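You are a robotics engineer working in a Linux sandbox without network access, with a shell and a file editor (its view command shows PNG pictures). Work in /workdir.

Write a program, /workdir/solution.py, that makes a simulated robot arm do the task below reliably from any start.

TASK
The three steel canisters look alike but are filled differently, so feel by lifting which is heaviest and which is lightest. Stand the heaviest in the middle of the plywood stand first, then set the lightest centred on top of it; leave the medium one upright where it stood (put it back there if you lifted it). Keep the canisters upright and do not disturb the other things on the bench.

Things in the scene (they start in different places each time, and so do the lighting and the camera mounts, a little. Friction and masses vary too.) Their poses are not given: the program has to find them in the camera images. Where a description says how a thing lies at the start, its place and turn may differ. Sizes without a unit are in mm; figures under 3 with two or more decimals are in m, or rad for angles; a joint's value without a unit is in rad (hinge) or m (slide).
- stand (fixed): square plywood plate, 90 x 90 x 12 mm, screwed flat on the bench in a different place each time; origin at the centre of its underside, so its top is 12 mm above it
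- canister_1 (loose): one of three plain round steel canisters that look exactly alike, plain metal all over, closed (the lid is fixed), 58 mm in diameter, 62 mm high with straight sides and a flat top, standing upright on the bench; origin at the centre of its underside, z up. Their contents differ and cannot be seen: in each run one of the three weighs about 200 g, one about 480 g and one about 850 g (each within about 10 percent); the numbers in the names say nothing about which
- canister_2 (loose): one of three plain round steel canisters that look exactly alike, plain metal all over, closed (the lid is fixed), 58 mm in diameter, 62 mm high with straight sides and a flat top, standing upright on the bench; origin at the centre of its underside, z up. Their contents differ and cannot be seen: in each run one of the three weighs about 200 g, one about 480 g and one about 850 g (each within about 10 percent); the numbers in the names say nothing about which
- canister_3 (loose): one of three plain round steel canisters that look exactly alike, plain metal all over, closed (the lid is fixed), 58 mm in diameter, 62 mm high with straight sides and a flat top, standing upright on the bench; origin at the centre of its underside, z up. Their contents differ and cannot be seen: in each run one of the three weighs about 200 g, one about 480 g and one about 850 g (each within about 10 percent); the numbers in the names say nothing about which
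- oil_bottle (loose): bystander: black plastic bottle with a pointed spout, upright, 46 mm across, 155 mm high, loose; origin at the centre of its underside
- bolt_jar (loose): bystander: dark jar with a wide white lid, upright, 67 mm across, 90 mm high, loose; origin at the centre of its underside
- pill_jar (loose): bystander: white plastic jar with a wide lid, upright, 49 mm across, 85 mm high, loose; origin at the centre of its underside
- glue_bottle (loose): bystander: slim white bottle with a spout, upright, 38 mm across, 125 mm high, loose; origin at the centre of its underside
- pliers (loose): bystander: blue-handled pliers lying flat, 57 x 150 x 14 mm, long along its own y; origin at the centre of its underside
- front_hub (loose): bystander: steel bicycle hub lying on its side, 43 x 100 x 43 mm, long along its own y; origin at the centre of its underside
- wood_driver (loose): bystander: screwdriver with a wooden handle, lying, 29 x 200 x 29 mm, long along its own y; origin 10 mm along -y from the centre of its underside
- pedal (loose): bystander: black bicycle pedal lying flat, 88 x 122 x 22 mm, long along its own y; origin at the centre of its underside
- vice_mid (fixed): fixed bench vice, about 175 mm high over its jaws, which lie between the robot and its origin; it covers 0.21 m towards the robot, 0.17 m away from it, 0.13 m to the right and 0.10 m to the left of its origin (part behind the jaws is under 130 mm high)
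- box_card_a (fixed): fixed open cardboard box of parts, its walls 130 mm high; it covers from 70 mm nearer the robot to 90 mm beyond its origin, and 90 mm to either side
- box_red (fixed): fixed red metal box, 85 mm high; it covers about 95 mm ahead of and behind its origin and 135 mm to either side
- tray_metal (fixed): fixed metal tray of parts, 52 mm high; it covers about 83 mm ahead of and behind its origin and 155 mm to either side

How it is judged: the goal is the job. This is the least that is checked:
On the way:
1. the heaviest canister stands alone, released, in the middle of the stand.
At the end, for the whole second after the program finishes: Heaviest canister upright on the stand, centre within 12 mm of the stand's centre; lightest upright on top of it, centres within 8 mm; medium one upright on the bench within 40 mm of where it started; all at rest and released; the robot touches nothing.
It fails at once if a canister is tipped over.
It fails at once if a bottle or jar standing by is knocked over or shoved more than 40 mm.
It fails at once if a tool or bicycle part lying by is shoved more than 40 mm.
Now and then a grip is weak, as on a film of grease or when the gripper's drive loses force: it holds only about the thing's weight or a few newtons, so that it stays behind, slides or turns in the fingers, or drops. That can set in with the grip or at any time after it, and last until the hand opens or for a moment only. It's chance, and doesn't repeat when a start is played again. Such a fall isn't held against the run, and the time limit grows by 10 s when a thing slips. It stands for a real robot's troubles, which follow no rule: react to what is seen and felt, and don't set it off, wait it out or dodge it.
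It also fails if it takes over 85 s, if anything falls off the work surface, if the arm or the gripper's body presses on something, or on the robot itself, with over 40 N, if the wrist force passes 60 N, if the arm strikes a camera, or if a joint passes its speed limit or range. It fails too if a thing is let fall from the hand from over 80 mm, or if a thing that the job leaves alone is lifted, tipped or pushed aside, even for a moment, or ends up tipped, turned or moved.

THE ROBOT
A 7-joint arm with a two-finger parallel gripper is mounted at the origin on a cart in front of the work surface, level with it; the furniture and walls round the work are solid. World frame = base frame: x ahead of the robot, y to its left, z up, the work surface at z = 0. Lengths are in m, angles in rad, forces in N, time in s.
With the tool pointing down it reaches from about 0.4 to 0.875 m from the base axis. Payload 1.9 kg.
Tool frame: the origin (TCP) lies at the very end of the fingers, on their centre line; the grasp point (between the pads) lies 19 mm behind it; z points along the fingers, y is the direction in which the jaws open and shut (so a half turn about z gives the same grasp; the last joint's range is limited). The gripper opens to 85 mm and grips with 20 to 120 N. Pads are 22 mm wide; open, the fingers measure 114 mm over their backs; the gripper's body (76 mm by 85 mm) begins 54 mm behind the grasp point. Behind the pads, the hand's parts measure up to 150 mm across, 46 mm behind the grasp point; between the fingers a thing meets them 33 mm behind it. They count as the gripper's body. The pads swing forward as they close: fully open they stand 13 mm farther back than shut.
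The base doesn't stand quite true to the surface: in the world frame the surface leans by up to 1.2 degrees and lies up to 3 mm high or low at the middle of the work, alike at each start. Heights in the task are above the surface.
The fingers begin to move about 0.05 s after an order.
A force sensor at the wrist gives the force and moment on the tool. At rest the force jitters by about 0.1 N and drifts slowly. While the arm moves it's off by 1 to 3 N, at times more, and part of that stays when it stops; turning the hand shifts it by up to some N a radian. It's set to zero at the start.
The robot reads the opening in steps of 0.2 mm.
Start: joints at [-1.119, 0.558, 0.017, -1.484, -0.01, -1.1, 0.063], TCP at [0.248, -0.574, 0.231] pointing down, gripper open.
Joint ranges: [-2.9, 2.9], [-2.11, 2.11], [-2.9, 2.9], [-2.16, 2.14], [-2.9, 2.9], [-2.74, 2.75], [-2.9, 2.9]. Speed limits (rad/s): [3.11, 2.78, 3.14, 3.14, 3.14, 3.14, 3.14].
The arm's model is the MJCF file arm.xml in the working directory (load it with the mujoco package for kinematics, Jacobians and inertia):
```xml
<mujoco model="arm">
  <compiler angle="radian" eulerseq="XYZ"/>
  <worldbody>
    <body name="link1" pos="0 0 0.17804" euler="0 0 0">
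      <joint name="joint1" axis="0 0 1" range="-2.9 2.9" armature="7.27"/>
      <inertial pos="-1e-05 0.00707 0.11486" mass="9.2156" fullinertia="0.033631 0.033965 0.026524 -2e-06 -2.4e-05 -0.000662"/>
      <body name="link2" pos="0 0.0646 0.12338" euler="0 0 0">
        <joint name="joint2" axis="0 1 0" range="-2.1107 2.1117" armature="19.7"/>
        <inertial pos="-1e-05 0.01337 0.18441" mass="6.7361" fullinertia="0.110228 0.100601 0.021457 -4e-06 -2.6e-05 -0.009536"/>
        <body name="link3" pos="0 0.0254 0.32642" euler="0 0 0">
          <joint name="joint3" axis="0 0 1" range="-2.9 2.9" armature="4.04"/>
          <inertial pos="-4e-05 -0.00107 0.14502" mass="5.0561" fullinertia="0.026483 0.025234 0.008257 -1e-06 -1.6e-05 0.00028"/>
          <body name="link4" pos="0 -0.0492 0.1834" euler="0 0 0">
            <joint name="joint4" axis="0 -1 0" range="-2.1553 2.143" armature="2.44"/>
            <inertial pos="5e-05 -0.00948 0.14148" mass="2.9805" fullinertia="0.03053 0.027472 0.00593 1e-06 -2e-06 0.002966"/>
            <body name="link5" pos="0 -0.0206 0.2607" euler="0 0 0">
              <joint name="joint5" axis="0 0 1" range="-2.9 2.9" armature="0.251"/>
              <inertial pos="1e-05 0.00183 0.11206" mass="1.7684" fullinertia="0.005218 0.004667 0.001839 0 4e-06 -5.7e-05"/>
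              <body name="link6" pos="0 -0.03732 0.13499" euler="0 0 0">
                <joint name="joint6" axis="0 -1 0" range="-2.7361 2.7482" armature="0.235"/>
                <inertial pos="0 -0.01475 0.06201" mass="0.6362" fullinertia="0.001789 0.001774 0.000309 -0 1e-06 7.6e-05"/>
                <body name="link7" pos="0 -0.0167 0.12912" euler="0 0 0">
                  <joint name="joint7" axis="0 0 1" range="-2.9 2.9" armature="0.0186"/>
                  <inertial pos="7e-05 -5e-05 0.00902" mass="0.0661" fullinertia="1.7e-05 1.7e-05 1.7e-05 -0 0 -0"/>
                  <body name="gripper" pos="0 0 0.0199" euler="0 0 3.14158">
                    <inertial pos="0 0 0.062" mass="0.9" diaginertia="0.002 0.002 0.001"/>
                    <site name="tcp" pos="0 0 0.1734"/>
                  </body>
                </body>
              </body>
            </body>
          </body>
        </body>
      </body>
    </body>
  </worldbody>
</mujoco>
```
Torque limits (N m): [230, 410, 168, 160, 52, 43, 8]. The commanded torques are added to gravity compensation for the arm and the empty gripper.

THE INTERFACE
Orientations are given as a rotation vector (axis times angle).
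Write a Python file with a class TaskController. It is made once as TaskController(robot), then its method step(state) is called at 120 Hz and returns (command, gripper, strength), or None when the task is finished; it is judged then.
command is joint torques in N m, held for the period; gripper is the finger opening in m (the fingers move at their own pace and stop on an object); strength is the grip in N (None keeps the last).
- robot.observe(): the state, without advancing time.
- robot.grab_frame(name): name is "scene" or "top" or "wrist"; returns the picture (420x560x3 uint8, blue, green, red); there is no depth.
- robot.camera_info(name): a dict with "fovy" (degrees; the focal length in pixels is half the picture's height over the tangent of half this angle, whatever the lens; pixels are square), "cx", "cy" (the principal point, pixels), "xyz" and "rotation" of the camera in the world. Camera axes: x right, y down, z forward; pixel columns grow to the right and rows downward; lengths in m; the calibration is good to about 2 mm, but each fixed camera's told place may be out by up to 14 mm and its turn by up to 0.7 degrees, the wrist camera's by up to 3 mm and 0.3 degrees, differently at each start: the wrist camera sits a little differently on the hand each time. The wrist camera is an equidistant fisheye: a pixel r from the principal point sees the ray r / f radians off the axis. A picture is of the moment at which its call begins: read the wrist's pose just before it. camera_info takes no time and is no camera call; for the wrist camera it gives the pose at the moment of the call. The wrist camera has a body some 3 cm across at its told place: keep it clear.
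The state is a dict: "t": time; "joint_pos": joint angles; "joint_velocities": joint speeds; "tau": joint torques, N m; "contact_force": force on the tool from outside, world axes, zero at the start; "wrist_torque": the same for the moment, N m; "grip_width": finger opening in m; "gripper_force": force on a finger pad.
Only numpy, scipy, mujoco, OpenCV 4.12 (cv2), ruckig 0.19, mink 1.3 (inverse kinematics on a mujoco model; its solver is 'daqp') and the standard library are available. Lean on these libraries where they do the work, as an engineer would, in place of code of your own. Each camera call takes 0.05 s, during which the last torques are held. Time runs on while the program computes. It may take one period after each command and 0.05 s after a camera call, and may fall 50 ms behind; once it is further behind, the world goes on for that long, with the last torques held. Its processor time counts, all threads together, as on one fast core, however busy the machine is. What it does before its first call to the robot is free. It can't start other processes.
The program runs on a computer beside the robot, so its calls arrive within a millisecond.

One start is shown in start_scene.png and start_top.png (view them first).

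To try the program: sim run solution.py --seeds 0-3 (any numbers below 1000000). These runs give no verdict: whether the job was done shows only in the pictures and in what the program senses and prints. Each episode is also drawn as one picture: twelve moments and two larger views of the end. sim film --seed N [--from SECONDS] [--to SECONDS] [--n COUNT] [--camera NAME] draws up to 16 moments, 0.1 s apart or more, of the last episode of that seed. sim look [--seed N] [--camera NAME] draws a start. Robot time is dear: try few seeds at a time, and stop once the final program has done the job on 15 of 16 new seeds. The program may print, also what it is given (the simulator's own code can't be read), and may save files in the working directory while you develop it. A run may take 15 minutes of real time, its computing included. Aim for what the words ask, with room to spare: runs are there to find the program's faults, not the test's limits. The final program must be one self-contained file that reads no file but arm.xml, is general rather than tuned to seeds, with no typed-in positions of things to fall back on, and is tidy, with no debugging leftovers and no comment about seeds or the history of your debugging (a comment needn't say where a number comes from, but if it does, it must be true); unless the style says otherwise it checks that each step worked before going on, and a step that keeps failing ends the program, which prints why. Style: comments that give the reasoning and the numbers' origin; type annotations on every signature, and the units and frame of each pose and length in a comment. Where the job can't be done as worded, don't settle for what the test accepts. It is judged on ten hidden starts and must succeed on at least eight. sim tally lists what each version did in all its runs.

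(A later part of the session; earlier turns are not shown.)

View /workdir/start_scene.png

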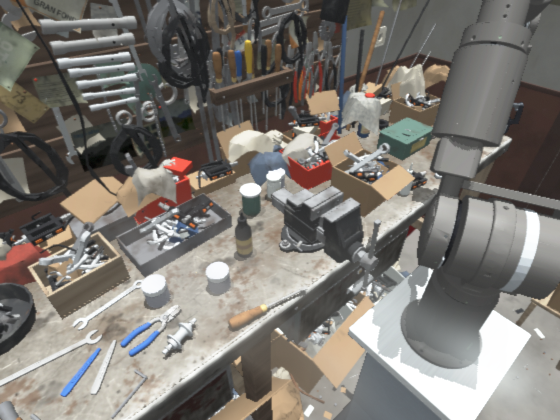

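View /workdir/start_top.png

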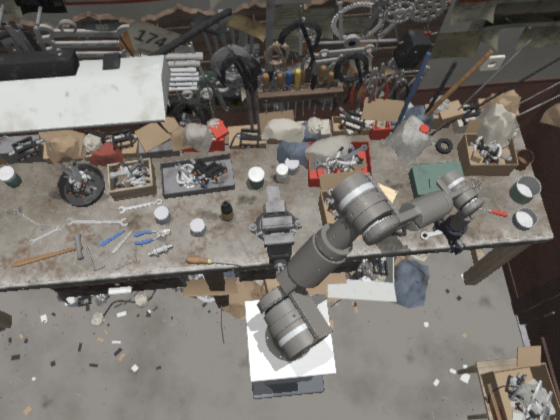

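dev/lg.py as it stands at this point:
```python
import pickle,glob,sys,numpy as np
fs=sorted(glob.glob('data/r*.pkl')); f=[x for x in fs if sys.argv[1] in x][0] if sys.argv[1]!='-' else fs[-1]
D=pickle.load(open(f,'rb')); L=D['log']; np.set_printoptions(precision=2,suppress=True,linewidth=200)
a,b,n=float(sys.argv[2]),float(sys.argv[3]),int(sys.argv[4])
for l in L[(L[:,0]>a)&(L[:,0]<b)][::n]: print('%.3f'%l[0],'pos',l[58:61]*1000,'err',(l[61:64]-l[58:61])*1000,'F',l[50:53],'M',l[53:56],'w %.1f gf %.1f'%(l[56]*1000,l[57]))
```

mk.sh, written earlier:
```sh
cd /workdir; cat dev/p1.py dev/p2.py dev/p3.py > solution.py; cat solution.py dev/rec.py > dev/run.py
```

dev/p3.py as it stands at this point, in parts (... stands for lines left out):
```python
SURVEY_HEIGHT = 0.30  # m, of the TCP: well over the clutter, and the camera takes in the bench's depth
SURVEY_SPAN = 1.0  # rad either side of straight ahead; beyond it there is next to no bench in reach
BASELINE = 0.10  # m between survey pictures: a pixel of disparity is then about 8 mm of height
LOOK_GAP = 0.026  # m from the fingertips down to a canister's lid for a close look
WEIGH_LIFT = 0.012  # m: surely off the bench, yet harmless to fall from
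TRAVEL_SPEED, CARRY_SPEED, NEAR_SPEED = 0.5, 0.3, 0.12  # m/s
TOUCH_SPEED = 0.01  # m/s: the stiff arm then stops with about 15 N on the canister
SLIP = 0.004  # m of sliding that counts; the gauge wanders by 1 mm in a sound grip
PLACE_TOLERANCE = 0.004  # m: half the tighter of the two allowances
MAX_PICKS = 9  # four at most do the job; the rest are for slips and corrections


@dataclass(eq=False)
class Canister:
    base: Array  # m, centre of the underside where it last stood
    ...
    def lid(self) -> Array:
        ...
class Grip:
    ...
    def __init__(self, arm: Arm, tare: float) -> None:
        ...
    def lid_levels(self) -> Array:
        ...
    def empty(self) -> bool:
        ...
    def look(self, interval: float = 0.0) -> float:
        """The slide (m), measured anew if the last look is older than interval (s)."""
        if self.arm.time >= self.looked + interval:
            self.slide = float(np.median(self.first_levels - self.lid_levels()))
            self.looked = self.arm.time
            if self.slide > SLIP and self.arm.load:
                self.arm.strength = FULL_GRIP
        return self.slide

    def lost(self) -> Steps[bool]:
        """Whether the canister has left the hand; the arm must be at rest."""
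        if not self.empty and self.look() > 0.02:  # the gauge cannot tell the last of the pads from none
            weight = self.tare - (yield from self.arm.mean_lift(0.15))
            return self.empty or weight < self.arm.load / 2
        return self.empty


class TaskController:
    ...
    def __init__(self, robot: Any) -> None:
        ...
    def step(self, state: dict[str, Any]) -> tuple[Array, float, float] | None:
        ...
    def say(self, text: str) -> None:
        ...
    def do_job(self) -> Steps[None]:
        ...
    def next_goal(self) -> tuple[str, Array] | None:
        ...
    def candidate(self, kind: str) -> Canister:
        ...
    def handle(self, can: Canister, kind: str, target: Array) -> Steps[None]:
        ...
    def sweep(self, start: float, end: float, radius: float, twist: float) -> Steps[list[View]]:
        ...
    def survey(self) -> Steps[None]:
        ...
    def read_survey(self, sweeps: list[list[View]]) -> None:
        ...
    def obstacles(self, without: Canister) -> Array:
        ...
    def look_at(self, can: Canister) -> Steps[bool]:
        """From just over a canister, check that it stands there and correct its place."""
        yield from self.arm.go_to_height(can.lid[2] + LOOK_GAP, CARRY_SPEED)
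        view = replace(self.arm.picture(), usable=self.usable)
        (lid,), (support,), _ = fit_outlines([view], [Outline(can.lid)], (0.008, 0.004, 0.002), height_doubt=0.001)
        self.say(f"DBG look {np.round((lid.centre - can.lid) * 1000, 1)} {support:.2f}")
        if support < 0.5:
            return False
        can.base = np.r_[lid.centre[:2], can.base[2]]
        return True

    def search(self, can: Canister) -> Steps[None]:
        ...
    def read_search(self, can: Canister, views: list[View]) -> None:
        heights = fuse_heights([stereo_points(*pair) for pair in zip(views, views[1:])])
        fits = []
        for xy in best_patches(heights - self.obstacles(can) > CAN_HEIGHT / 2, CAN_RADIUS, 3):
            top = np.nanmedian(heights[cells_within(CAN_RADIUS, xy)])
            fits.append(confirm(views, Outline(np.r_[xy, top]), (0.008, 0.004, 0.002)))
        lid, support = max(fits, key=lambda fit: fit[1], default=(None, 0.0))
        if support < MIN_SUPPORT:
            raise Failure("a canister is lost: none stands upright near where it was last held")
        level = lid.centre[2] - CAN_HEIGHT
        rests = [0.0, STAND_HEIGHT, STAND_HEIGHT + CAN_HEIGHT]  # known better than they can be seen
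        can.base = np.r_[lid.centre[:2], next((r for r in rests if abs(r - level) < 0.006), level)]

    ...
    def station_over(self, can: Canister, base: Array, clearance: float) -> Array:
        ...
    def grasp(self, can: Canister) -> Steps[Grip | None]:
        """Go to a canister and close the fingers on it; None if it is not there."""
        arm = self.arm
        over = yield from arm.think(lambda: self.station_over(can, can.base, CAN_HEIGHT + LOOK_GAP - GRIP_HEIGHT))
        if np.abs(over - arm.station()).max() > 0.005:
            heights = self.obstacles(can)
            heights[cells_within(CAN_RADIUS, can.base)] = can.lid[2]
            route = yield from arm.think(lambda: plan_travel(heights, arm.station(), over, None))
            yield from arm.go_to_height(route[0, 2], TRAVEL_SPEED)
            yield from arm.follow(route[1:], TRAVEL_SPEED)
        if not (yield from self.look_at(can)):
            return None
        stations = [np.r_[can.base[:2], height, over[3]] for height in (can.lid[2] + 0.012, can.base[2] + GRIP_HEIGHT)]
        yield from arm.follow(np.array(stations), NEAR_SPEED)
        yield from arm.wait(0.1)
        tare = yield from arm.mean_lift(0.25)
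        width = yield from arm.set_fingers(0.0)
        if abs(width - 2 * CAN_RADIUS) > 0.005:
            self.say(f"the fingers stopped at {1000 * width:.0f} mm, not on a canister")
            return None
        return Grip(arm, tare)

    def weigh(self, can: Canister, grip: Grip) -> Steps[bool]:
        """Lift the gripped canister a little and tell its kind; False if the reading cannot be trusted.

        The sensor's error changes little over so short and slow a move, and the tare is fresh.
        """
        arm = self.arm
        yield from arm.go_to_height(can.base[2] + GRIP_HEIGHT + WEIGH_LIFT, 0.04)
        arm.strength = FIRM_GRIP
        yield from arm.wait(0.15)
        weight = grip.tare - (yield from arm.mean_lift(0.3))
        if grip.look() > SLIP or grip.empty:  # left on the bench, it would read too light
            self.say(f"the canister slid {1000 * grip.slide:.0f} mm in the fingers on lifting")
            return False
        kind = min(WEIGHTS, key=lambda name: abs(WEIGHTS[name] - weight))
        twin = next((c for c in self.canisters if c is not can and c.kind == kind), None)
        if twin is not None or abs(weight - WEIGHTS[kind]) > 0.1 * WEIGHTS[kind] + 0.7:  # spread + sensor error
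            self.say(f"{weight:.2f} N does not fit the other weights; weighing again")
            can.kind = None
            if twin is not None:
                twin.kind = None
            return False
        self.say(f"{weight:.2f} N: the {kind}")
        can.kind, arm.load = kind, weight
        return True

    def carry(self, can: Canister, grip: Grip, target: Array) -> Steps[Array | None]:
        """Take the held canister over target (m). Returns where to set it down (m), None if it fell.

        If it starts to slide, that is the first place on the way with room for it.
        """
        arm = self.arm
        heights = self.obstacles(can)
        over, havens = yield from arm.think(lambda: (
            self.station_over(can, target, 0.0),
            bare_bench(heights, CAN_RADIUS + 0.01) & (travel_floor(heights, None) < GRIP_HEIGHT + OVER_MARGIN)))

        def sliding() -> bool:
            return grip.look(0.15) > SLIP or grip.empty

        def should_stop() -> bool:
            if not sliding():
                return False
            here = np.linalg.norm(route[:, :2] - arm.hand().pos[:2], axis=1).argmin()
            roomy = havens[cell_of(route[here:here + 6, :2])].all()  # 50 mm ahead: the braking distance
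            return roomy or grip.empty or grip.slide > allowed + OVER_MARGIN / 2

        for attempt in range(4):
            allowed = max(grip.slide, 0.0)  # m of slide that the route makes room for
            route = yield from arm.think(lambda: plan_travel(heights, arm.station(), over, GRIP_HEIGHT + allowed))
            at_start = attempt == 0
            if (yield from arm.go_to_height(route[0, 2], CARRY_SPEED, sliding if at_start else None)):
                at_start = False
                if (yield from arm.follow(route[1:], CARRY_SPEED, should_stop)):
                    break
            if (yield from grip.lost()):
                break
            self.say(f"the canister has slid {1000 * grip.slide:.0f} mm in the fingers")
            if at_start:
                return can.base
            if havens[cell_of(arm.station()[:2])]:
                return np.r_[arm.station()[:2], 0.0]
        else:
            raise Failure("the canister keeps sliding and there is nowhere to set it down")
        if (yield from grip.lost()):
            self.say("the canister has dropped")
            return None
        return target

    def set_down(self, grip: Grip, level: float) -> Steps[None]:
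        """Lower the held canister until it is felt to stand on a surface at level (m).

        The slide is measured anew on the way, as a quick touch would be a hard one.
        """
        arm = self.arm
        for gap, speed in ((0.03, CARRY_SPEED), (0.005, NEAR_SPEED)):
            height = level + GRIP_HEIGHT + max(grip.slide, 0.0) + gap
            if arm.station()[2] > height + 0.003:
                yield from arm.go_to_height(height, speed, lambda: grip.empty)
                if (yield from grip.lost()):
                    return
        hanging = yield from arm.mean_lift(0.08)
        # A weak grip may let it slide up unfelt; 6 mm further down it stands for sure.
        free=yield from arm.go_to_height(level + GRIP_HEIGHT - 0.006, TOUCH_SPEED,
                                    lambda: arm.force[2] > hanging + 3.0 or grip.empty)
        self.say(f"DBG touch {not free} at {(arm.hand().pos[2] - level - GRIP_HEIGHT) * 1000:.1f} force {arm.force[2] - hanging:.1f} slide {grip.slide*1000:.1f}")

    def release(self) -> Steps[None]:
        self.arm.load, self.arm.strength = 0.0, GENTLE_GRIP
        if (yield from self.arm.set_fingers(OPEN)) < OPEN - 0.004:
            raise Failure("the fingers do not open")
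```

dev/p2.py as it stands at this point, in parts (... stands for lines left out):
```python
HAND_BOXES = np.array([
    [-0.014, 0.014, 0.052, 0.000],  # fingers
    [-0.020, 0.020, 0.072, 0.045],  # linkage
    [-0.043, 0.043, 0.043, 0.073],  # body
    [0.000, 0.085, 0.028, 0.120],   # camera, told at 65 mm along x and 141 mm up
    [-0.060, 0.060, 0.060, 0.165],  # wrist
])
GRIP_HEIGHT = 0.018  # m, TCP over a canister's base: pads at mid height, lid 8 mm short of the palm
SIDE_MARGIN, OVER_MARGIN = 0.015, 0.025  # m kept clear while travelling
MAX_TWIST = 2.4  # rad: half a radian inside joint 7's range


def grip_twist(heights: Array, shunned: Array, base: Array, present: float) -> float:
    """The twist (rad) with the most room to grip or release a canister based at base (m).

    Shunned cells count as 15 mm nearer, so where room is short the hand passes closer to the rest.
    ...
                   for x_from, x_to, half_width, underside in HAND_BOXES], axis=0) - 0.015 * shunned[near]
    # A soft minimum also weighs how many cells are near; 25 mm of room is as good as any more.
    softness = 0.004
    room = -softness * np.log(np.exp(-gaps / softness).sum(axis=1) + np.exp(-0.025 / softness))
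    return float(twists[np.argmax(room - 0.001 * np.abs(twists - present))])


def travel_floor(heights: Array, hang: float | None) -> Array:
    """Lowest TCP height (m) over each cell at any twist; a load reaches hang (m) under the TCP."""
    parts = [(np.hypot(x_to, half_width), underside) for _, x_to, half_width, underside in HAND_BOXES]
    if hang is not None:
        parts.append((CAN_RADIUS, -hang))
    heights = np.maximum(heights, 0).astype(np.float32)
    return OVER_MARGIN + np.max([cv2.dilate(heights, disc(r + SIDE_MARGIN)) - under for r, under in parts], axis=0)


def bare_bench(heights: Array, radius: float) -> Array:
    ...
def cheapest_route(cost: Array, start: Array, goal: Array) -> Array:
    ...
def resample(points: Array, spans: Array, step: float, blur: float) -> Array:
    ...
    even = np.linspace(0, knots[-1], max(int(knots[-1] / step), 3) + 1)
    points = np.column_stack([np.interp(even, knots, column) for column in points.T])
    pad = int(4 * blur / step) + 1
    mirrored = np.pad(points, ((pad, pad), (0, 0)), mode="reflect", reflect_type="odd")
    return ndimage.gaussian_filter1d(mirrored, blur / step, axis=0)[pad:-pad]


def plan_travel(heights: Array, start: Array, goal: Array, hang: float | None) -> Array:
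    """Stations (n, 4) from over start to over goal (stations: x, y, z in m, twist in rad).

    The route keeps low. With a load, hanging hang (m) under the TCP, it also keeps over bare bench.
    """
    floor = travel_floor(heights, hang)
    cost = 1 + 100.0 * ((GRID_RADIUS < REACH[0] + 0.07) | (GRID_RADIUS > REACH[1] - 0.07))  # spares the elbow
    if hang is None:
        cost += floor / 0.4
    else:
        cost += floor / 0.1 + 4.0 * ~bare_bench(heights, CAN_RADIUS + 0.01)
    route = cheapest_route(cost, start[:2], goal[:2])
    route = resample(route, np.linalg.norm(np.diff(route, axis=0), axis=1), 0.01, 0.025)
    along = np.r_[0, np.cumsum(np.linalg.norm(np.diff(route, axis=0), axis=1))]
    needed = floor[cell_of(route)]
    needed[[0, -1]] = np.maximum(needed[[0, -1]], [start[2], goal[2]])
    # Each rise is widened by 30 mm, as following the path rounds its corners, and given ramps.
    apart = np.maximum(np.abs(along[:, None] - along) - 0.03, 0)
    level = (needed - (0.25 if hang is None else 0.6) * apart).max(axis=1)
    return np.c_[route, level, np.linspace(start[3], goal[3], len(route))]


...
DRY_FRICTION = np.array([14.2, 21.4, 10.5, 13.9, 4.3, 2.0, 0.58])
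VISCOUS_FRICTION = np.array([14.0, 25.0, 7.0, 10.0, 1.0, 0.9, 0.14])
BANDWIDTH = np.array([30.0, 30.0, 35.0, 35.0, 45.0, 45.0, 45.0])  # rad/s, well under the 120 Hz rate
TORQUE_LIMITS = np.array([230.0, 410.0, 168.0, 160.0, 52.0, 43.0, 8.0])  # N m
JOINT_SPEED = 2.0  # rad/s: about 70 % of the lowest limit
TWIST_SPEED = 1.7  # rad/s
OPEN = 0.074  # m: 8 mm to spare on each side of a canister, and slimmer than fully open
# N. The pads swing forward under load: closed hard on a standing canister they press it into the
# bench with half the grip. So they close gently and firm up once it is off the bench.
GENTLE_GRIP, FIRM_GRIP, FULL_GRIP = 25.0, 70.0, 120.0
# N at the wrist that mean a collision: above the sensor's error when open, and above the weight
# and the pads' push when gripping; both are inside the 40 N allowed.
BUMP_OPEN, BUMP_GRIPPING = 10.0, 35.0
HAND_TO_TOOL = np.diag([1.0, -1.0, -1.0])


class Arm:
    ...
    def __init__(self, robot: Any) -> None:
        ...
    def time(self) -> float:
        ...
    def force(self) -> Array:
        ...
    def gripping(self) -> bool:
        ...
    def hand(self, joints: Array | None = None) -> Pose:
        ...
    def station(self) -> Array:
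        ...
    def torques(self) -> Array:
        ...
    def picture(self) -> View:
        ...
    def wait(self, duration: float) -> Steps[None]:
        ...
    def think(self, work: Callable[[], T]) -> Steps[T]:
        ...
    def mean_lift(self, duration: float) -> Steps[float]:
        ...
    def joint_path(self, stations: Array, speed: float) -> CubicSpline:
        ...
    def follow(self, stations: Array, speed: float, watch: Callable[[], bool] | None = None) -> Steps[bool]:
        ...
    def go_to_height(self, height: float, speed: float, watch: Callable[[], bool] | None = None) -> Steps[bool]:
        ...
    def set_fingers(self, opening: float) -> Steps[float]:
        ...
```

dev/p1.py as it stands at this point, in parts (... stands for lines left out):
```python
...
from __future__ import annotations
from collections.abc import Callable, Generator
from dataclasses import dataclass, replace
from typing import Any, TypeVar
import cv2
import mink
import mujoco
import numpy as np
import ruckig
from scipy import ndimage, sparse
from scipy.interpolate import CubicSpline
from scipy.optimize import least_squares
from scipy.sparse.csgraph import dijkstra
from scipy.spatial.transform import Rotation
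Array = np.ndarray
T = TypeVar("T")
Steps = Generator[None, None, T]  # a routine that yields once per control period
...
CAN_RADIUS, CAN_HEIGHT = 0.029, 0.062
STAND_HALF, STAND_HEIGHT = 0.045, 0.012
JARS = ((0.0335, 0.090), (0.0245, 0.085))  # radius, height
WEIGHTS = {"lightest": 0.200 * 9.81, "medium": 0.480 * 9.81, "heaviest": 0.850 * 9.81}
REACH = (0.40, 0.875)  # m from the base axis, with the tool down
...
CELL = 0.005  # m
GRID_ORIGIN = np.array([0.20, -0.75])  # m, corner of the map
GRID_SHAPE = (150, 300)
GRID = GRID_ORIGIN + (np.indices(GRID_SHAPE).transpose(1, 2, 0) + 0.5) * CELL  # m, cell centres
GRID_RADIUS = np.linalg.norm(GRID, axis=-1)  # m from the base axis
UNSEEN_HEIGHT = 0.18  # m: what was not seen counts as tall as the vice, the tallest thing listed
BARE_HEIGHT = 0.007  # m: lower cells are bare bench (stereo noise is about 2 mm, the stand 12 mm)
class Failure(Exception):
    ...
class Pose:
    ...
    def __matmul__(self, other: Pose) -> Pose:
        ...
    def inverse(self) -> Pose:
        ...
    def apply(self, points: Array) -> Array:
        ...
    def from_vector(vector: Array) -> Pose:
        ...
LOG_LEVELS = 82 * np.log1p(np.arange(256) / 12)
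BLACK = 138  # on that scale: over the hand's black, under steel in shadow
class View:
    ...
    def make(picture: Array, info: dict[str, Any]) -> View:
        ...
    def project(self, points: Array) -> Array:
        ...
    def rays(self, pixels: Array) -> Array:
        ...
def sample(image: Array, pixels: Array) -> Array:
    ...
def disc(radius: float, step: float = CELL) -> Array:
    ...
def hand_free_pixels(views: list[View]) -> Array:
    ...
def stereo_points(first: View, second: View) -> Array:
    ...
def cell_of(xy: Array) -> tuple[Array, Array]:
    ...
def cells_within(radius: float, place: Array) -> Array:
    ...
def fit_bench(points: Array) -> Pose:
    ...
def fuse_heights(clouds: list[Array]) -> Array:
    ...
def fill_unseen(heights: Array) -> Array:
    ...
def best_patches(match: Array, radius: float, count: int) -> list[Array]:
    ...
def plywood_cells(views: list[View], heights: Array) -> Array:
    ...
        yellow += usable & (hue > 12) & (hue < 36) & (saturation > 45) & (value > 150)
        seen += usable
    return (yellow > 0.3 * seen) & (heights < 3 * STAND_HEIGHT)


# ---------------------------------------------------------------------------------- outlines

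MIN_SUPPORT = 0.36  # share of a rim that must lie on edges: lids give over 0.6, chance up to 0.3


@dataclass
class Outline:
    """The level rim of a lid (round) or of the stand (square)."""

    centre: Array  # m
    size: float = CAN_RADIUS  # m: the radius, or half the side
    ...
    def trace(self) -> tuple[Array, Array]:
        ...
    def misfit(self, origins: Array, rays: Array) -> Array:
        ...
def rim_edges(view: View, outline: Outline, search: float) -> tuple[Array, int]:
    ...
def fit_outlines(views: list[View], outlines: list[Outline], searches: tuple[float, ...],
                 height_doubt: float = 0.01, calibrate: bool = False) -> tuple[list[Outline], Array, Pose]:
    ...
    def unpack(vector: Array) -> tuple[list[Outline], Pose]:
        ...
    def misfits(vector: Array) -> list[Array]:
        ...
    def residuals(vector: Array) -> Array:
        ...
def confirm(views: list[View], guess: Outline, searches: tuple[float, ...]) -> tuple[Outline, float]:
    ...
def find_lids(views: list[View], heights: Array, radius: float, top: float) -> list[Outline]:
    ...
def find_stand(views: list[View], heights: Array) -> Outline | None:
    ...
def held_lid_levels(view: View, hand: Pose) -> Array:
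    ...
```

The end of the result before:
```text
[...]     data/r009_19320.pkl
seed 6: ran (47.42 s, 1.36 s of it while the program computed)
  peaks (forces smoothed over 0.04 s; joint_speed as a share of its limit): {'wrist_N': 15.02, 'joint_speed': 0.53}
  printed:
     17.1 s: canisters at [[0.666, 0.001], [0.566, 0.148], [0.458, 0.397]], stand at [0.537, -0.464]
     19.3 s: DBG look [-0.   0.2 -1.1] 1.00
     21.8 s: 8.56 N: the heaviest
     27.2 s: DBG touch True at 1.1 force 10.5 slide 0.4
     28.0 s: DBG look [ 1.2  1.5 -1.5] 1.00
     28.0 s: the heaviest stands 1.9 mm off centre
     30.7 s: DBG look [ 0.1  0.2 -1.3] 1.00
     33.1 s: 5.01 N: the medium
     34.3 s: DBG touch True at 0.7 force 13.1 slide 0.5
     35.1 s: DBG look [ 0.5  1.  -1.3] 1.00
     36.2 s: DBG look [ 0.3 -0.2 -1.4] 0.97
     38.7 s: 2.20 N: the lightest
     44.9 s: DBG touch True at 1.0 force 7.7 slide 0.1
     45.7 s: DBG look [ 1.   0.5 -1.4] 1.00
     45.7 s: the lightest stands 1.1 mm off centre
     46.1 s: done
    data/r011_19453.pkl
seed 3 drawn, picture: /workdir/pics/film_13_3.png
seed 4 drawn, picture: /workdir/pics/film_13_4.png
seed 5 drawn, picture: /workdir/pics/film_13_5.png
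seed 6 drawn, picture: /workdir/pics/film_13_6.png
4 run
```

```bash
cd /workdir; python3 - <<'EOF'
def sub(f,a,b):
    s=open(f).read(); assert a in s,(f,a); open(f,'w').write(s.replace(a,b))
p3='dev/p3.py'
sub(p3,"WEIGHTS[kind] + 0.7:","WEIGHTS[kind] + 0.9:")
sub(p3,'''            self.slide = float(np.median(self.first_levels - self.lid_levels()))
''','''            sound = self.first_levels >= min(0.03, self.first_levels.max())  # lines that found the lid
            self.slide = float(np.median((self.first_levels - self.lid_levels())[sound]))
''')
EOF
sh dev/mk.sh
cat > dev/inj.py <<'EOF'

_TC2 = TaskController
class TaskController(_TC2):
    until=-1; done=0
    def step(s, st):
        out=super().step(st)
        if out is None: return None
        a=s.arm; p=a.hand().pos
        if s.done<len(FAULTS) and a.gripping and a.state['grip_width']<.06 and FAULTS[s.done][0](s,a,p):
            s.until=a.time+FAULTS[s.done][1]; s.done+=1; s.say(f'INJECT at {p.round(3)}'); s.nolook=True
        if a.time<s.until: return out[0],0.063,out[2]
        return out
_look=Grip.look
EOF
mkinj(){ cat dev/run.py dev/inj.py > dev/$1.py; echo "FAULTS=[$2]" >> dev/$1.py; }
mkinj i1 "(lambda s,a,p: a.load==0 and p[2]>.021,.15),(lambda s,a,p: a.load>6 and p[1]<-.2,.04)"
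mkinj i2 "(lambda s,a,p: a.load>6 and np.linalg.norm(p[:2]-s.stand[:2])<.085 ,.35)"
sim run dev/i1.py --seeds 6; sim run dev/i2.py --seeds 1
```

```text
seed 6: ran (23.1 s, 1.14 s of it while the program computed)
  peaks (forces smoothed over 0.04 s; joint_speed as a share of its limit): {'wrist_N': 37.55, 'joint_speed': 0.53}
  printed:
     16.9 s: canisters at [[0.666, 0.001], [0.566, 0.148], [0.458, 0.397]], stand at [0.537, -0.464]
     19.1 s: DBG look [-0.1  0.2 -1.1] 1.00
     20.7 s: INJECT at [0.665 0.002 0.021]
     21.6 s: the canister slid 10 mm in the fingers on lifting
     21.8 s: giving up: the hand ran into something at [0.666 0.002 0.029]
    data/r013_20579.pkl
seed 6 drawn, picture: /workdir/pics/film_14_6.png
1 run
seed 1: stopped at 29.86 s: the force at the wrist passed 60 N (29.86 s, 1.13 s of it while the program computed)
  peaks (forces smoothed over 0.04 s; joint_speed as a share of its limit): {'wrist_N': 61.92, 'joint_speed': 0.53}
  printed:
     16.9 s: canisters at [[0.532, -0.469], [0.515, 0.378], [0.421, 0.296]], stand at [0.538, 0.274]
     18.6 s: DBG look [ 0.1  0.9 -1.2] 0.77
     21.1 s: 2.02 N: the lightest
     22.2 s: DBG touch True at 0.8 force 9.0 slide 0.9
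     23.0 s: DBG look [-0.1  0.  -1.3] 0.77
     25.9 s: DBG look [-0.3 -0.1 -1.9] 0.97
     28.4 s: 8.74 N: the heaviest
     29.2 s: INJECT at [0.455 0.282 0.055]
seed 1 drawn, picture: /workdir/pics/film_15_1.png
1 run
```

```bash
cd /workdir; python3 dev/lg.py r013 20.6 21.9 4; sim film --seed 1 --from 29.0 --to 29.9 --n 9 --camera wrist
```

View /workdir/pics/part_0_1.png

```text
20.608 pos [665.97   2.45  18.52] err [-0.4  -0.9  -0.32] F [-3.99 -0.06 15.08] M [ 0.06  0.27 -0.05] w 58.1 gf 26.6
20.642 pos [665.94   2.46  18.69] err [-0.37 -0.91  0.03] F [-0.07 -1.54 -4.58] M [-0.14 -0.33 -0.07] w 58.1 gf 27.9
20.675 pos [665.7    2.47  19.32] err [-0.13 -0.92  0.3 ] F [-2.36 -1.3  -9.47] M [-0.04  0.1  -0.08] w 58.1 gf 28.8
20.708 pos [665.57   2.41  20.55] err [-0.   -0.86  0.28] F [-1.67 -1.5  -7.75] M [-0.05  0.03 -0.09] w 58.1 gf 28.9
20.742 pos [665.41   2.39  21.79] err [ 0.16 -0.83  0.38] F [-1.55 -1.51 -8.12] M [-0.02  0.04 -0.08] w 58.1 gf 28.9
20.775 pos [665.27   2.36  23.03] err [ 0.3  -0.81  0.47] F [-1.52 -1.64 -7.94] M [-0.02  0.03 -0.07] w 58.1 gf 28.9
20.808 pos [665.23   2.29  24.45] err [ 0.35 -0.74  0.39] F [-1.74 -1.38  0.68] M [-0.04  0.03 -0.07] w 61.6 gf 0.0
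20.842 pos [665.08   2.27  25.74] err [ 0.49 -0.72  0.43] F [-2.33 -1.56  0.09] M [-0.02  0.09 -0.08] w 62.9 gf 0.0
20.875 pos [665.1    2.24  27.1 ] err [ 0.48 -0.69  0.4 ] F [-2.85 -1.49 -0.48] M [-0.02  0.13 -0.09] w 62.9 gf 0.2
20.908 pos [665.16   2.23  28.34] err [ 0.42 -0.68  0.3 ] F [-2.71 -1.25 -0.22] M [ 0.02  0.14 -0.08] w 63.1 gf 0.4
20.942 pos [664.95   2.24  29.05] err [ 0.62 -0.69  0.4 ] F [-4.98  0.55 -0.01] M [ 0.27  0.53 -0.09] w 61.6 gf 1.4
20.975 pos [664.85   2.21  29.65] err [ 0.72 -0.65  0.24] F [-5.68  0.82 12.01] M [ 0.35  0.79 -0.09] w 57.9 gf 25.7
21.008 pos [664.89   2.16  29.68] err [ 0.68 -0.6   0.32] F [-0.87 -0.85 13.05] M [ 0.17  0.03 -0.1 ] w 57.7 gf 27.6
21.042 pos [664.89   2.15  29.7 ] err [ 0.69 -0.6   0.3 ] F [-0.88 -0.73  9.72] M [ 0.19  0.02 -0.1 ] w 57.7 gf 27.3
21.075 pos [664.99   2.16  30.  ] err [ 0.58 -0.6   0.  ] F [-5.85 -0.91 17.48] M [ 0.19  1.01 -0.09] w 56.6 gf 72.1
21.108 pos [665.     2.15  29.96] err [ 0.57 -0.59  0.04] F [-6.48  0.26 27.05] M [ 0.4   1.18 -0.1 ] w 56.6 gf 73.2
21.142 pos [665.     2.15  29.95] err [ 0.57 -0.59  0.05] F [-6.6   1.03 29.47] M [ 0.47  1.22 -0.09] w 56.6 gf 73.4
21.175 pos [665.     2.15  29.95] err [ 0.57 -0.6   0.05] F [-6.73  0.62 29.78] M [ 0.43  1.23 -0.09] w 56.6 gf 73.4
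21.208 pos [665.     2.15  29.95] err [ 0.57 -0.6   0.05] F [-6.74  0.49 29.84] M [ 0.42  1.24 -0.09] w 56.6 gf 73.4
21.242 pos [665.     2.15  29.95] err [ 0.57 -0.59  0.05] F [-6.68  0.57 30.1 ] M [ 0.44  1.24 -0.09] w 56.6 gf 73.4
21.275 pos [665.     2.14  29.95] err [ 0.57 -0.59  0.05] F [-6.63  0.57 29.87] M [ 0.43  1.23 -0.09] w 56.6 gf 73.4
21.308 pos [665.     2.14  29.95] err [ 0.58 -0.59  0.05] F [-6.44  0.48 30.16] M [ 0.42  1.23 -0.1 ] w 56.6 gf 73.4
21.342 pos [665.     2.15  29.95] err [ 0.57 -0.6   0.05] F [-6.88  0.59 30.05] M [ 0.44  1.24 -0.08] w 56.6 gf 73.4
21.375 pos [665.     2.15  29.95] err [ 0.57 -0.59  0.05] F [-6.67  0.61 30.14] M [ 0.43  1.23 -0.08] w 56.6 gf 73.4
21.408 pos [665.     2.14  29.95] err [ 0.57 -0.59  0.05] F [-6.8   0.4  29.93] M [ 0.41  1.24 -0.09] w 56.6 gf 73.4
21.442 pos [665.     2.15  29.94] err [ 0.58 -0.59  0.06] F [-6.55  0.53 29.95] M [ 0.43  1.23 -0.09] w 56.6 gf 73.4
21.475 pos [665.     2.15  29.95] err [ 0.57 -0.6   0.05] F [-6.8   0.57 30.07] M [ 0.42  1.24 -0.1 ] w 56.6 gf 73.4
21.558 pos [665.     2.15  29.95] err [ 0.58 -0.6   0.05] F [-6.78  0.44 29.95] M [ 0.42  1.23 -0.09] w 56.6 gf 73.4
21.592 pos [665.     2.15  29.95] err [ 0.58 -0.6   0.05] F [-6.84  0.74 30.04] M [ 0.43  1.24 -0.09] w 56.6 gf 73.4
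21.625 pos [665.     2.15  29.95] err [ 0.57 -0.6   0.05] F [-6.7   0.59 29.99] M [ 0.42  1.24 -0.09] w 56.6 gf 73.4
21.658 pos [664.99   2.15  29.95] err [ 0.58 -0.6   0.05] F [-6.76  0.62 30.07] M [ 0.42  1.24 -0.09] w 56.6 gf 73.4
21.692 pos [665.     2.15  29.95] err [ 0.57 -0.59 -0.01] F [-6.9   0.61 30.04] M [ 0.43  1.24 -0.09] w 56.6 gf 73.4
21.725 pos [665.     2.15  29.95] err [ 0.57 -0.6  -0.15] F [-6.72  0.68 30.15] M [ 0.43  1.24 -0.11] w 56.6 gf 73.4
21.758 pos [665.     2.15  29.94] err [ 0.57 -0.6  -0.38] F [-6.91  0.73 31.29] M [ 0.45  1.27 -0.1 ] w 56.6 gf 73.4
21.792 pos [664.99   2.15  29.91] err [ 0.58 -0.59 -0.55] F [-7.38  1.1  37.76] M [ 0.51  1.42 -0.1 ] w 56.6 gf 74.0
picture: /workdir/pics/part_1_1.png
```

```text
The path /workdir/pics/part_0_1.png does not exist. Please provide a valid path.
```

View /workdir/pics/part_1_1.png

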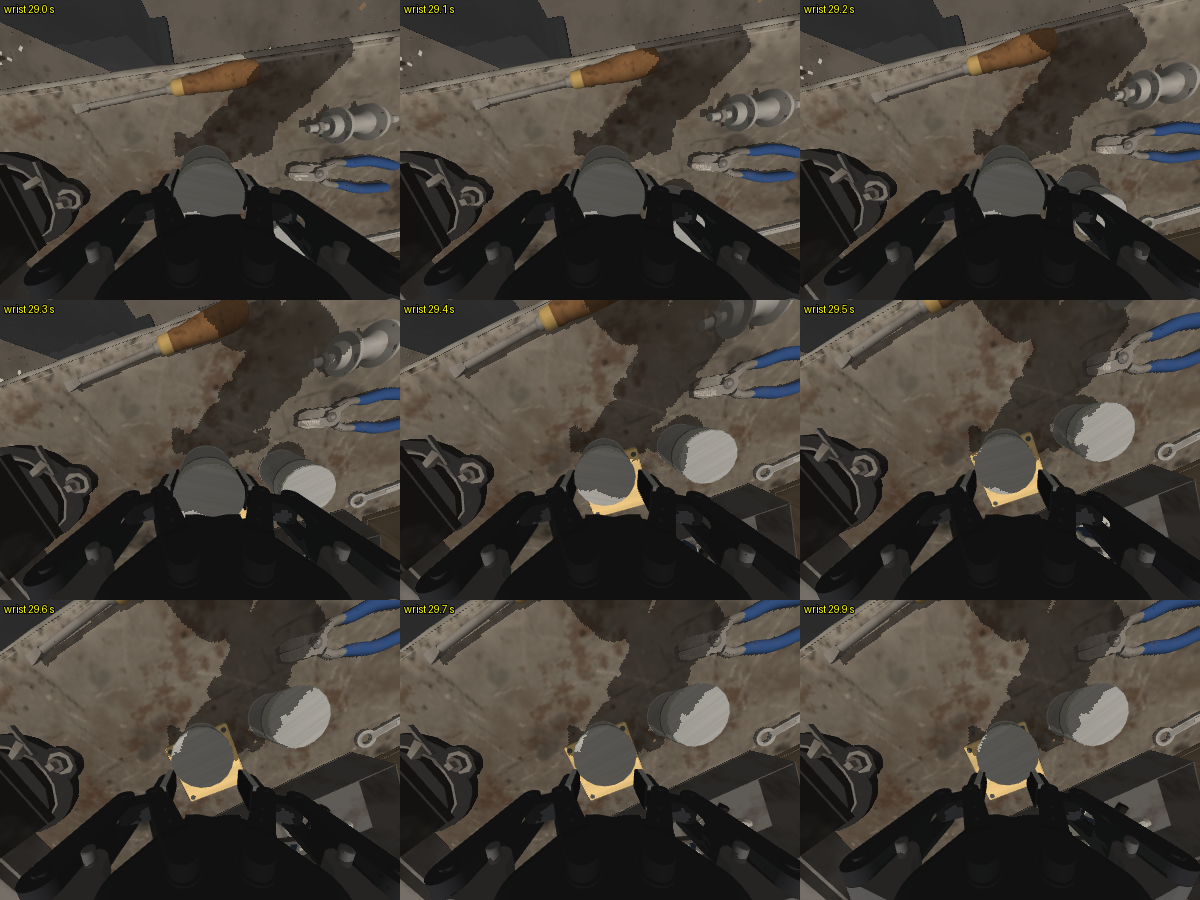

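```bash
cd /workdir; python3 - <<'EOF'
def sub(f,a,b):
    s=open(f).read(); assert a in s,(f,a); open(f,'w').write(s.replace(a,b))
p1,p2,p3='dev/p1.py','dev/p2.py','dev/p3.py'
sub(p2,'''# N. The pads swing forward under load: closed hard on a standing canister they press it into the
# bench with half the grip. So they close gently and firm up once it is off the bench.
GENTLE_GRIP, FIRM_GRIP, FULL_GRIP = 25.0, 70.0, 120.0''','''# N, to lift, to carry and to hold what slides. The pads swing forward under load and press a standing
# canister down with about half the grip, so even the last must leave the wrist under its 60 N.
GENTLE_GRIP, FIRM_GRIP, HARD_GRIP = 25.0, 45.0, 70.0''')
sub(p2,"MAX_TWIST =","""# m that a load is taken to reach under the TCP. With the margin, that leaves room for it to slide
# the 40 mm out of the fingers without being dragged over anything.
LOAD_HANG = GRIP_HEIGHT + 0.017
MAX_TWIST =""")
sub(p2,'''hang: float | None) -> Array:
    """Lowest TCP height (m) over each cell at any twist; a load reaches hang (m) under the TCP."""''','''loaded: bool) -> Array:
    """Lowest TCP height (m) over each cell at any twist."""''')
sub(p2,'''    if hang is not None:
        parts.append((CAN_RADIUS, -hang))''','''    if loaded:
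        parts.append((CAN_RADIUS, -LOAD_HANG))''')
sub(p2,"goal: Array, hang: float | None)","goal: Array, loaded: bool)")
sub(p2,"With a load, hanging hang (m) under the TCP, it also keeps over bare bench.","With a load it also keeps over bare bench, where a fall does least harm.")
sub(p2,"travel_floor(heights, hang)","travel_floor(heights, loaded)")
sub(p2,'''    if hang is None:
        cost += floor / 0.4
    else:
        cost += floor / 0.1 + 4.0 * ~bare_bench(heights, CAN_RADIUS + 0.01)''','''    if loaded:
        cost += floor / 0.1 + 4.0 * ~bare_bench(heights, CAN_RADIUS + 0.01)
    else:
        cost += floor / 0.4''')
sub(p2,"(0.25 if hang is None else 0.6)","(0.6 if loaded else 0.25)")
sub(p3,"arm.station(), over, None)","arm.station(), over, False)")
sub(p3,"FULL_GRIP","HARD_GRIP")
sub(p3,"        arm.strength = FIRM_GRIP\n","")
sub(p3,"if support < 0.5:","if support < SURE_SUPPORT:")
sub(p3,"if support < MIN_SUPPORT:","if support < SURE_SUPPORT:")
sub(p1,"chance up to 0.3\n","chance up to 0.3\nSURE_SUPPORT = 0.5  # asked once the camera is calibrated, when lids give over 0.7\n")
s=open(p3).read(); a=s.index("    def carry"); b=s.index("    def release")
s=s[:a]+'''    def carry(self, can: Canister, grip: Grip, target: Array) -> Steps[Array | None]:
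        """Take the held canister over target (m). Returns where to set it down (m), None if it fell.

        If it starts to slide, that is the first place on the way with room for it and the hand.
        """
        arm = self.arm
        arm.strength = FIRM_GRIP
        heights = self.obstacles(can)
        route, havens = yield from arm.think(lambda: (
            plan_travel(heights, arm.station(), self.station_over(can, target, 0.0), True),
            bare_bench(heights, CAN_RADIUS + 0.01) & (travel_floor(heights, False) < GRIP_HEIGHT + OVER_MARGIN)))

        def sliding() -> bool:
            return grip.empty or grip.look(0.15) > SLIP

        def time_to_land() -> bool:
            here = np.linalg.norm(route[:, :2] - arm.hand().pos[:2], axis=1).argmin()
            roomy = havens[cell_of(route[here:here + 6, :2])].all()  # the next 50 mm cover the braking
            return sliding() and (roomy or grip.empty or grip.slide > GAUGE_RANGE)

        place = target
        if not (yield from arm.go_to_height(route[0, 2], CARRY_SPEED, sliding)):
            place = can.base
        elif not (yield from arm.follow(route[1:], CARRY_SPEED, time_to_land)):
            place = np.r_[arm.station()[:2], 0.0]
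            if not havens[cell_of(place[:2])] and not (yield from grip.lost()):
                here = np.linalg.norm(route[:, :2] - place[:2], axis=1).argmin()
                yield from arm.follow(route[min(here + 1, len(route) - 1):], CARRY_SPEED, lambda: grip.empty)
                place = target
        if (yield from grip.lost()):
            self.say("the canister has dropped")
            return None
        if grip.slide > SLIP:
            self.say(f"the canister has slid {1000 * grip.slide:.0f} mm in the fingers")
        return place

    def set_down(self, grip: Grip, level: float) -> Steps[None]:
        """Lower the held canister until it is felt to stand on a surface at level (m)."""
        arm = self.arm

        def gap() -> float:
            return arm.station()[2] - GRIP_HEIGHT - max(grip.slide, 0.0) - level

        # Quick to 5 mm above the surface, watching the slide: a quick touch would be a hard one.
        while gap() > 0.008:
            planned = grip.slide
            yield from arm.go_to_height(
                arm.station()[2] - gap() + 0.005, CARRY_SPEED if gap() > 0.06 else NEAR_SPEED,
                lambda: grip.empty or (grip.look(0.1) > planned + 0.003 and gap() < 0.04))
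            if (yield from grip.lost()):
                return
        hanging = yield from arm.mean_lift(0.08)
        if grip.slide > SLIP and grip.tare - hanging < WEIGHTS["lightest"] / 2:
            return  # it has slid down onto the surface by itself
        # A weak grip may let it slide up unfelt; 6 mm further down it stands for sure.
        free=yield from arm.go_to_height(level + GRIP_HEIGHT - 0.006, TOUCH_SPEED,
                                    lambda: arm.force[2] > hanging + 3.0 or grip.empty)
        self.say(f"DBG touch {not free} at {(arm.hand().pos[2] - level - GRIP_HEIGHT) * 1000:.1f} force {arm.force[2] - hanging:.1f} slide {grip.slide*1000:.1f}")

'''+s[b:]
s=s.replace("self.look() > 0.02:  # the gauge cannot tell the last of the pads from none","self.look() > GAUGE_RANGE:")
s=s.replace("PLACE_TOLERANCE =","GAUGE_RANGE = 0.022  # m of sliding past which the gauge cannot tell a held canister from none\nPLACE_TOLERANCE =")
open(p3,'w').write(s)
sub('dev/rec.py',"        else:\n            n=","        if out is None or (np.linalg.norm(st['contact_force'])>50 and not getattr(s,'dumped',0)):\n            s.dumped=1; n=")
EOF
sh dev/mk.sh
cat > dev/mkinj.sh <<'EOF'
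cat dev/run.py dev/inj.py > dev/$1.py; echo "FAULTS=[$2]" >> dev/$1.py
EOF
sh dev/mkinj.sh i1 "(lambda s,a,p: a.load==0 and p[2]>.021,.15),(lambda s,a,p: a.load>6 and p[1]<-.2,.03)"
sh dev/mkinj.sh i2 "(lambda s,a,p: a.load>6 and np.linalg.norm(p[:2]-s.stand[:2])<.085 ,.35)"
sim run dev/i1.py --seeds 6; sim run dev/i2.py --seeds 1
```

```text
seed 6: stopped at 52.97 s: the program stopped with an error, or used up its computing time (52.97 s, 1.26 s of it while the program computed)
  peaks (forces smoothed over 0.04 s; joint_speed as a share of its limit): {'wrist_N': 15.57, 'joint_speed': 0.53}
  printed:
    Traceback (most recent call last):
      File "/workdir/dev/i1.py", line 1091, in step
        out=super().step(st)
      File "/workdir/dev/i1.py", line 1084, in step
        _pk.dump(dict(frames=s.rob.frames,log=np.array(s.log),said=s.said,heights=s.heights,bench=(a.bench.rot,a.bench.pos),mount=(a.mount.rot,a.mount.pos),usable=s.usable,cans=[c.base for c in s.canisters],stand=s.stand),open(name,'wb'))
        ~~~~~~~~^^^^^^^^^^^^^^^^^^^^^^^^^^^^^^^^^^^^^^^^^^^^^^^^^^^^^^^^^^^^^^^^^^^^^^^^^^^^^^^^^^^^^^^^^^^^^^^^^^^^^^^^^^^^^^^^^^^^^^^^^^^^^^^^^^^^^^^^^^^^^^^^^^^^^^^^^^^^^^^^^^^^^^^^^^^^^^^^^^^^^^^^^^^^^^^^^^^^^^^^^^^^^^^^^^^^^^^^^^^^^^
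    OSError: [Errno 27] File too large
     17.0 s: canisters at [[0.666, 0.001], [0.566, 0.148], [0.458, 0.397]], stand at [0.537, -0.464]
     19.2 s: DBG look [-0.1  0.2 -1.1] 1.00
     20.8 s: INJECT at [0.665 0.002 0.021]
     21.7 s: the canister slid 9 mm in the fingers on lifting
     22.5 s: DBG look [-1.5 -0.3 -1.2] 1.00
     23.6 s: DBG look [ 0.   0.  -1.1] 1.00
     26.1 s: 8.57 N: the heaviest
     28.2 s: INJECT at [ 0.543 -0.202  0.241]
     29.4 s: the canister has slid 15 mm in the fingers
     31.1 s: DBG touch True at 15.9 force 7.6 slide 14.6
     31.8 s: DBG look [ 1.1  2.2 -1.5] 1.00
     31.8 s: the heaviest stands 2.4 mm off centre
     34.5 s: DBG look [ 0.1  0.2 -1.2] 1.00
     37.0 s: the canister slid 9 mm in the fingers on lifting
     37.8 s: DBG look [ 0.5  0.4 -1. ] 1.00
     37.9 s: DBG look [-0. -0. -1.] 1.00
     40.3 s: 5.25 N: the medium
     41.4 s: DBG touch True at 0.5 force 12.7 slide 0.1
     42.2 s: DBG look [ 0.2  0.8 -1.2] 1.00
     43.4 s: DBG look [ 0.2 -0.1 -1.4] 0.97
     45.8 s: 1.83 N: the lightest
     51.7 s: DBG touch True at 3.0 force 10.6 slide 2.2
     52.5 s: DBG look [ 0.6 -0.7 -1.5] 1.00
     52.5 s: the lightest stands 0.9 mm off centre
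     53.0 s: done
    data/r014_25007.pkl
seed 6 drawn, picture: /workdir/pics/film_16_6.png
1 run
seed 1: stopped at 55.37 s: the program stopped with an error, or used up its computing time (55.37 s, 1.43 s of it while the program computed)
  peaks (forces smoothed over 0.04 s; joint_speed as a share of its limit): {'wrist_N': 17.31, 'joint_speed': 0.54}
  printed:
    Traceback (most recent call last):
      File "/workdir/dev/i2.py", line 1091, in step
        out=super().step(st)
      File "/workdir/dev/i2.py", line 1084, in step
        _pk.dump(dict(frames=s.rob.frames,log=np.array(s.log),said=s.said,heights=s.heights,bench=(a.bench.rot,a.bench.pos),mount=(a.mount.rot,a.mount.pos),usable=s.usable,cans=[c.base for c in s.canisters],stand=s.stand),open(name,'wb'))
        ~~~~~~~~^^^^^^^^^^^^^^^^^^^^^^^^^^^^^^^^^^^^^^^^^^^^^^^^^^^^^^^^^^^^^^^^^^^^^^^^^^^^^^^^^^^^^^^^^^^^^^^^^^^^^^^^^^^^^^^^^^^^^^^^^^^^^^^^^^^^^^^^^^^^^^^^^^^^^^^^^^^^^^^^^^^^^^^^^^^^^^^^^^^^^^^^^^^^^^^^^^^^^^^^^^^^^^^^^^^^^^^^^^^^^^
    OSError: [Errno 27] File too large
     17.1 s: canisters at [[0.532, -0.469], [0.515, 0.378], [0.421, 0.296]], stand at [0.538, 0.274]
     18.7 s: DBG look [ 0.1  0.9 -1.2] 0.77
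     21.2 s: 1.97 N: the lightest
     22.3 s: DBG touch True at 0.5 force 12.6 slide 0.0
     23.1 s: DBG look [-0.   0.1 -1.3] 0.77
     26.0 s: DBG look [-0.5 -0.1 -1.8] 1.00
     28.5 s: 8.89 N: the heaviest
     29.5 s: INJECT at [0.457 0.293 0.085]
     30.0 s: the canister has dropped
     30.4 s: looking for the canister
     35.2 s: it stands at [0.507, 0.276, 0.012]
     36.9 s: DBG look [-0.6  0.5 -1.8] 0.94
     39.4 s: 8.53 N: the heaviest
     42.4 s: DBG touch True at 0.7 force 13.6 slide 0.4
     43.2 s: DBG look [ 0.9 -0.1 -1.9] 0.94
     43.2 s: the heaviest stands 0.9 mm off centre
     46.1 s: DBG look [-0.   0.1 -1.2] 0.77
     48.5 s: 2.06 N: the lightest
     54.1 s: DBG touch True at 0.7 force 9.7 slide 0.5
     54.9 s: DBG look [-0.5  0.7 -0.9] 0.68
     54.9 s: the lightest stands 0.9 mm off centre
     55.4 s: done
    data/r015_27245.pkl
seed 1 drawn, picture: /workdir/pics/film_17_1.png
1 run
```

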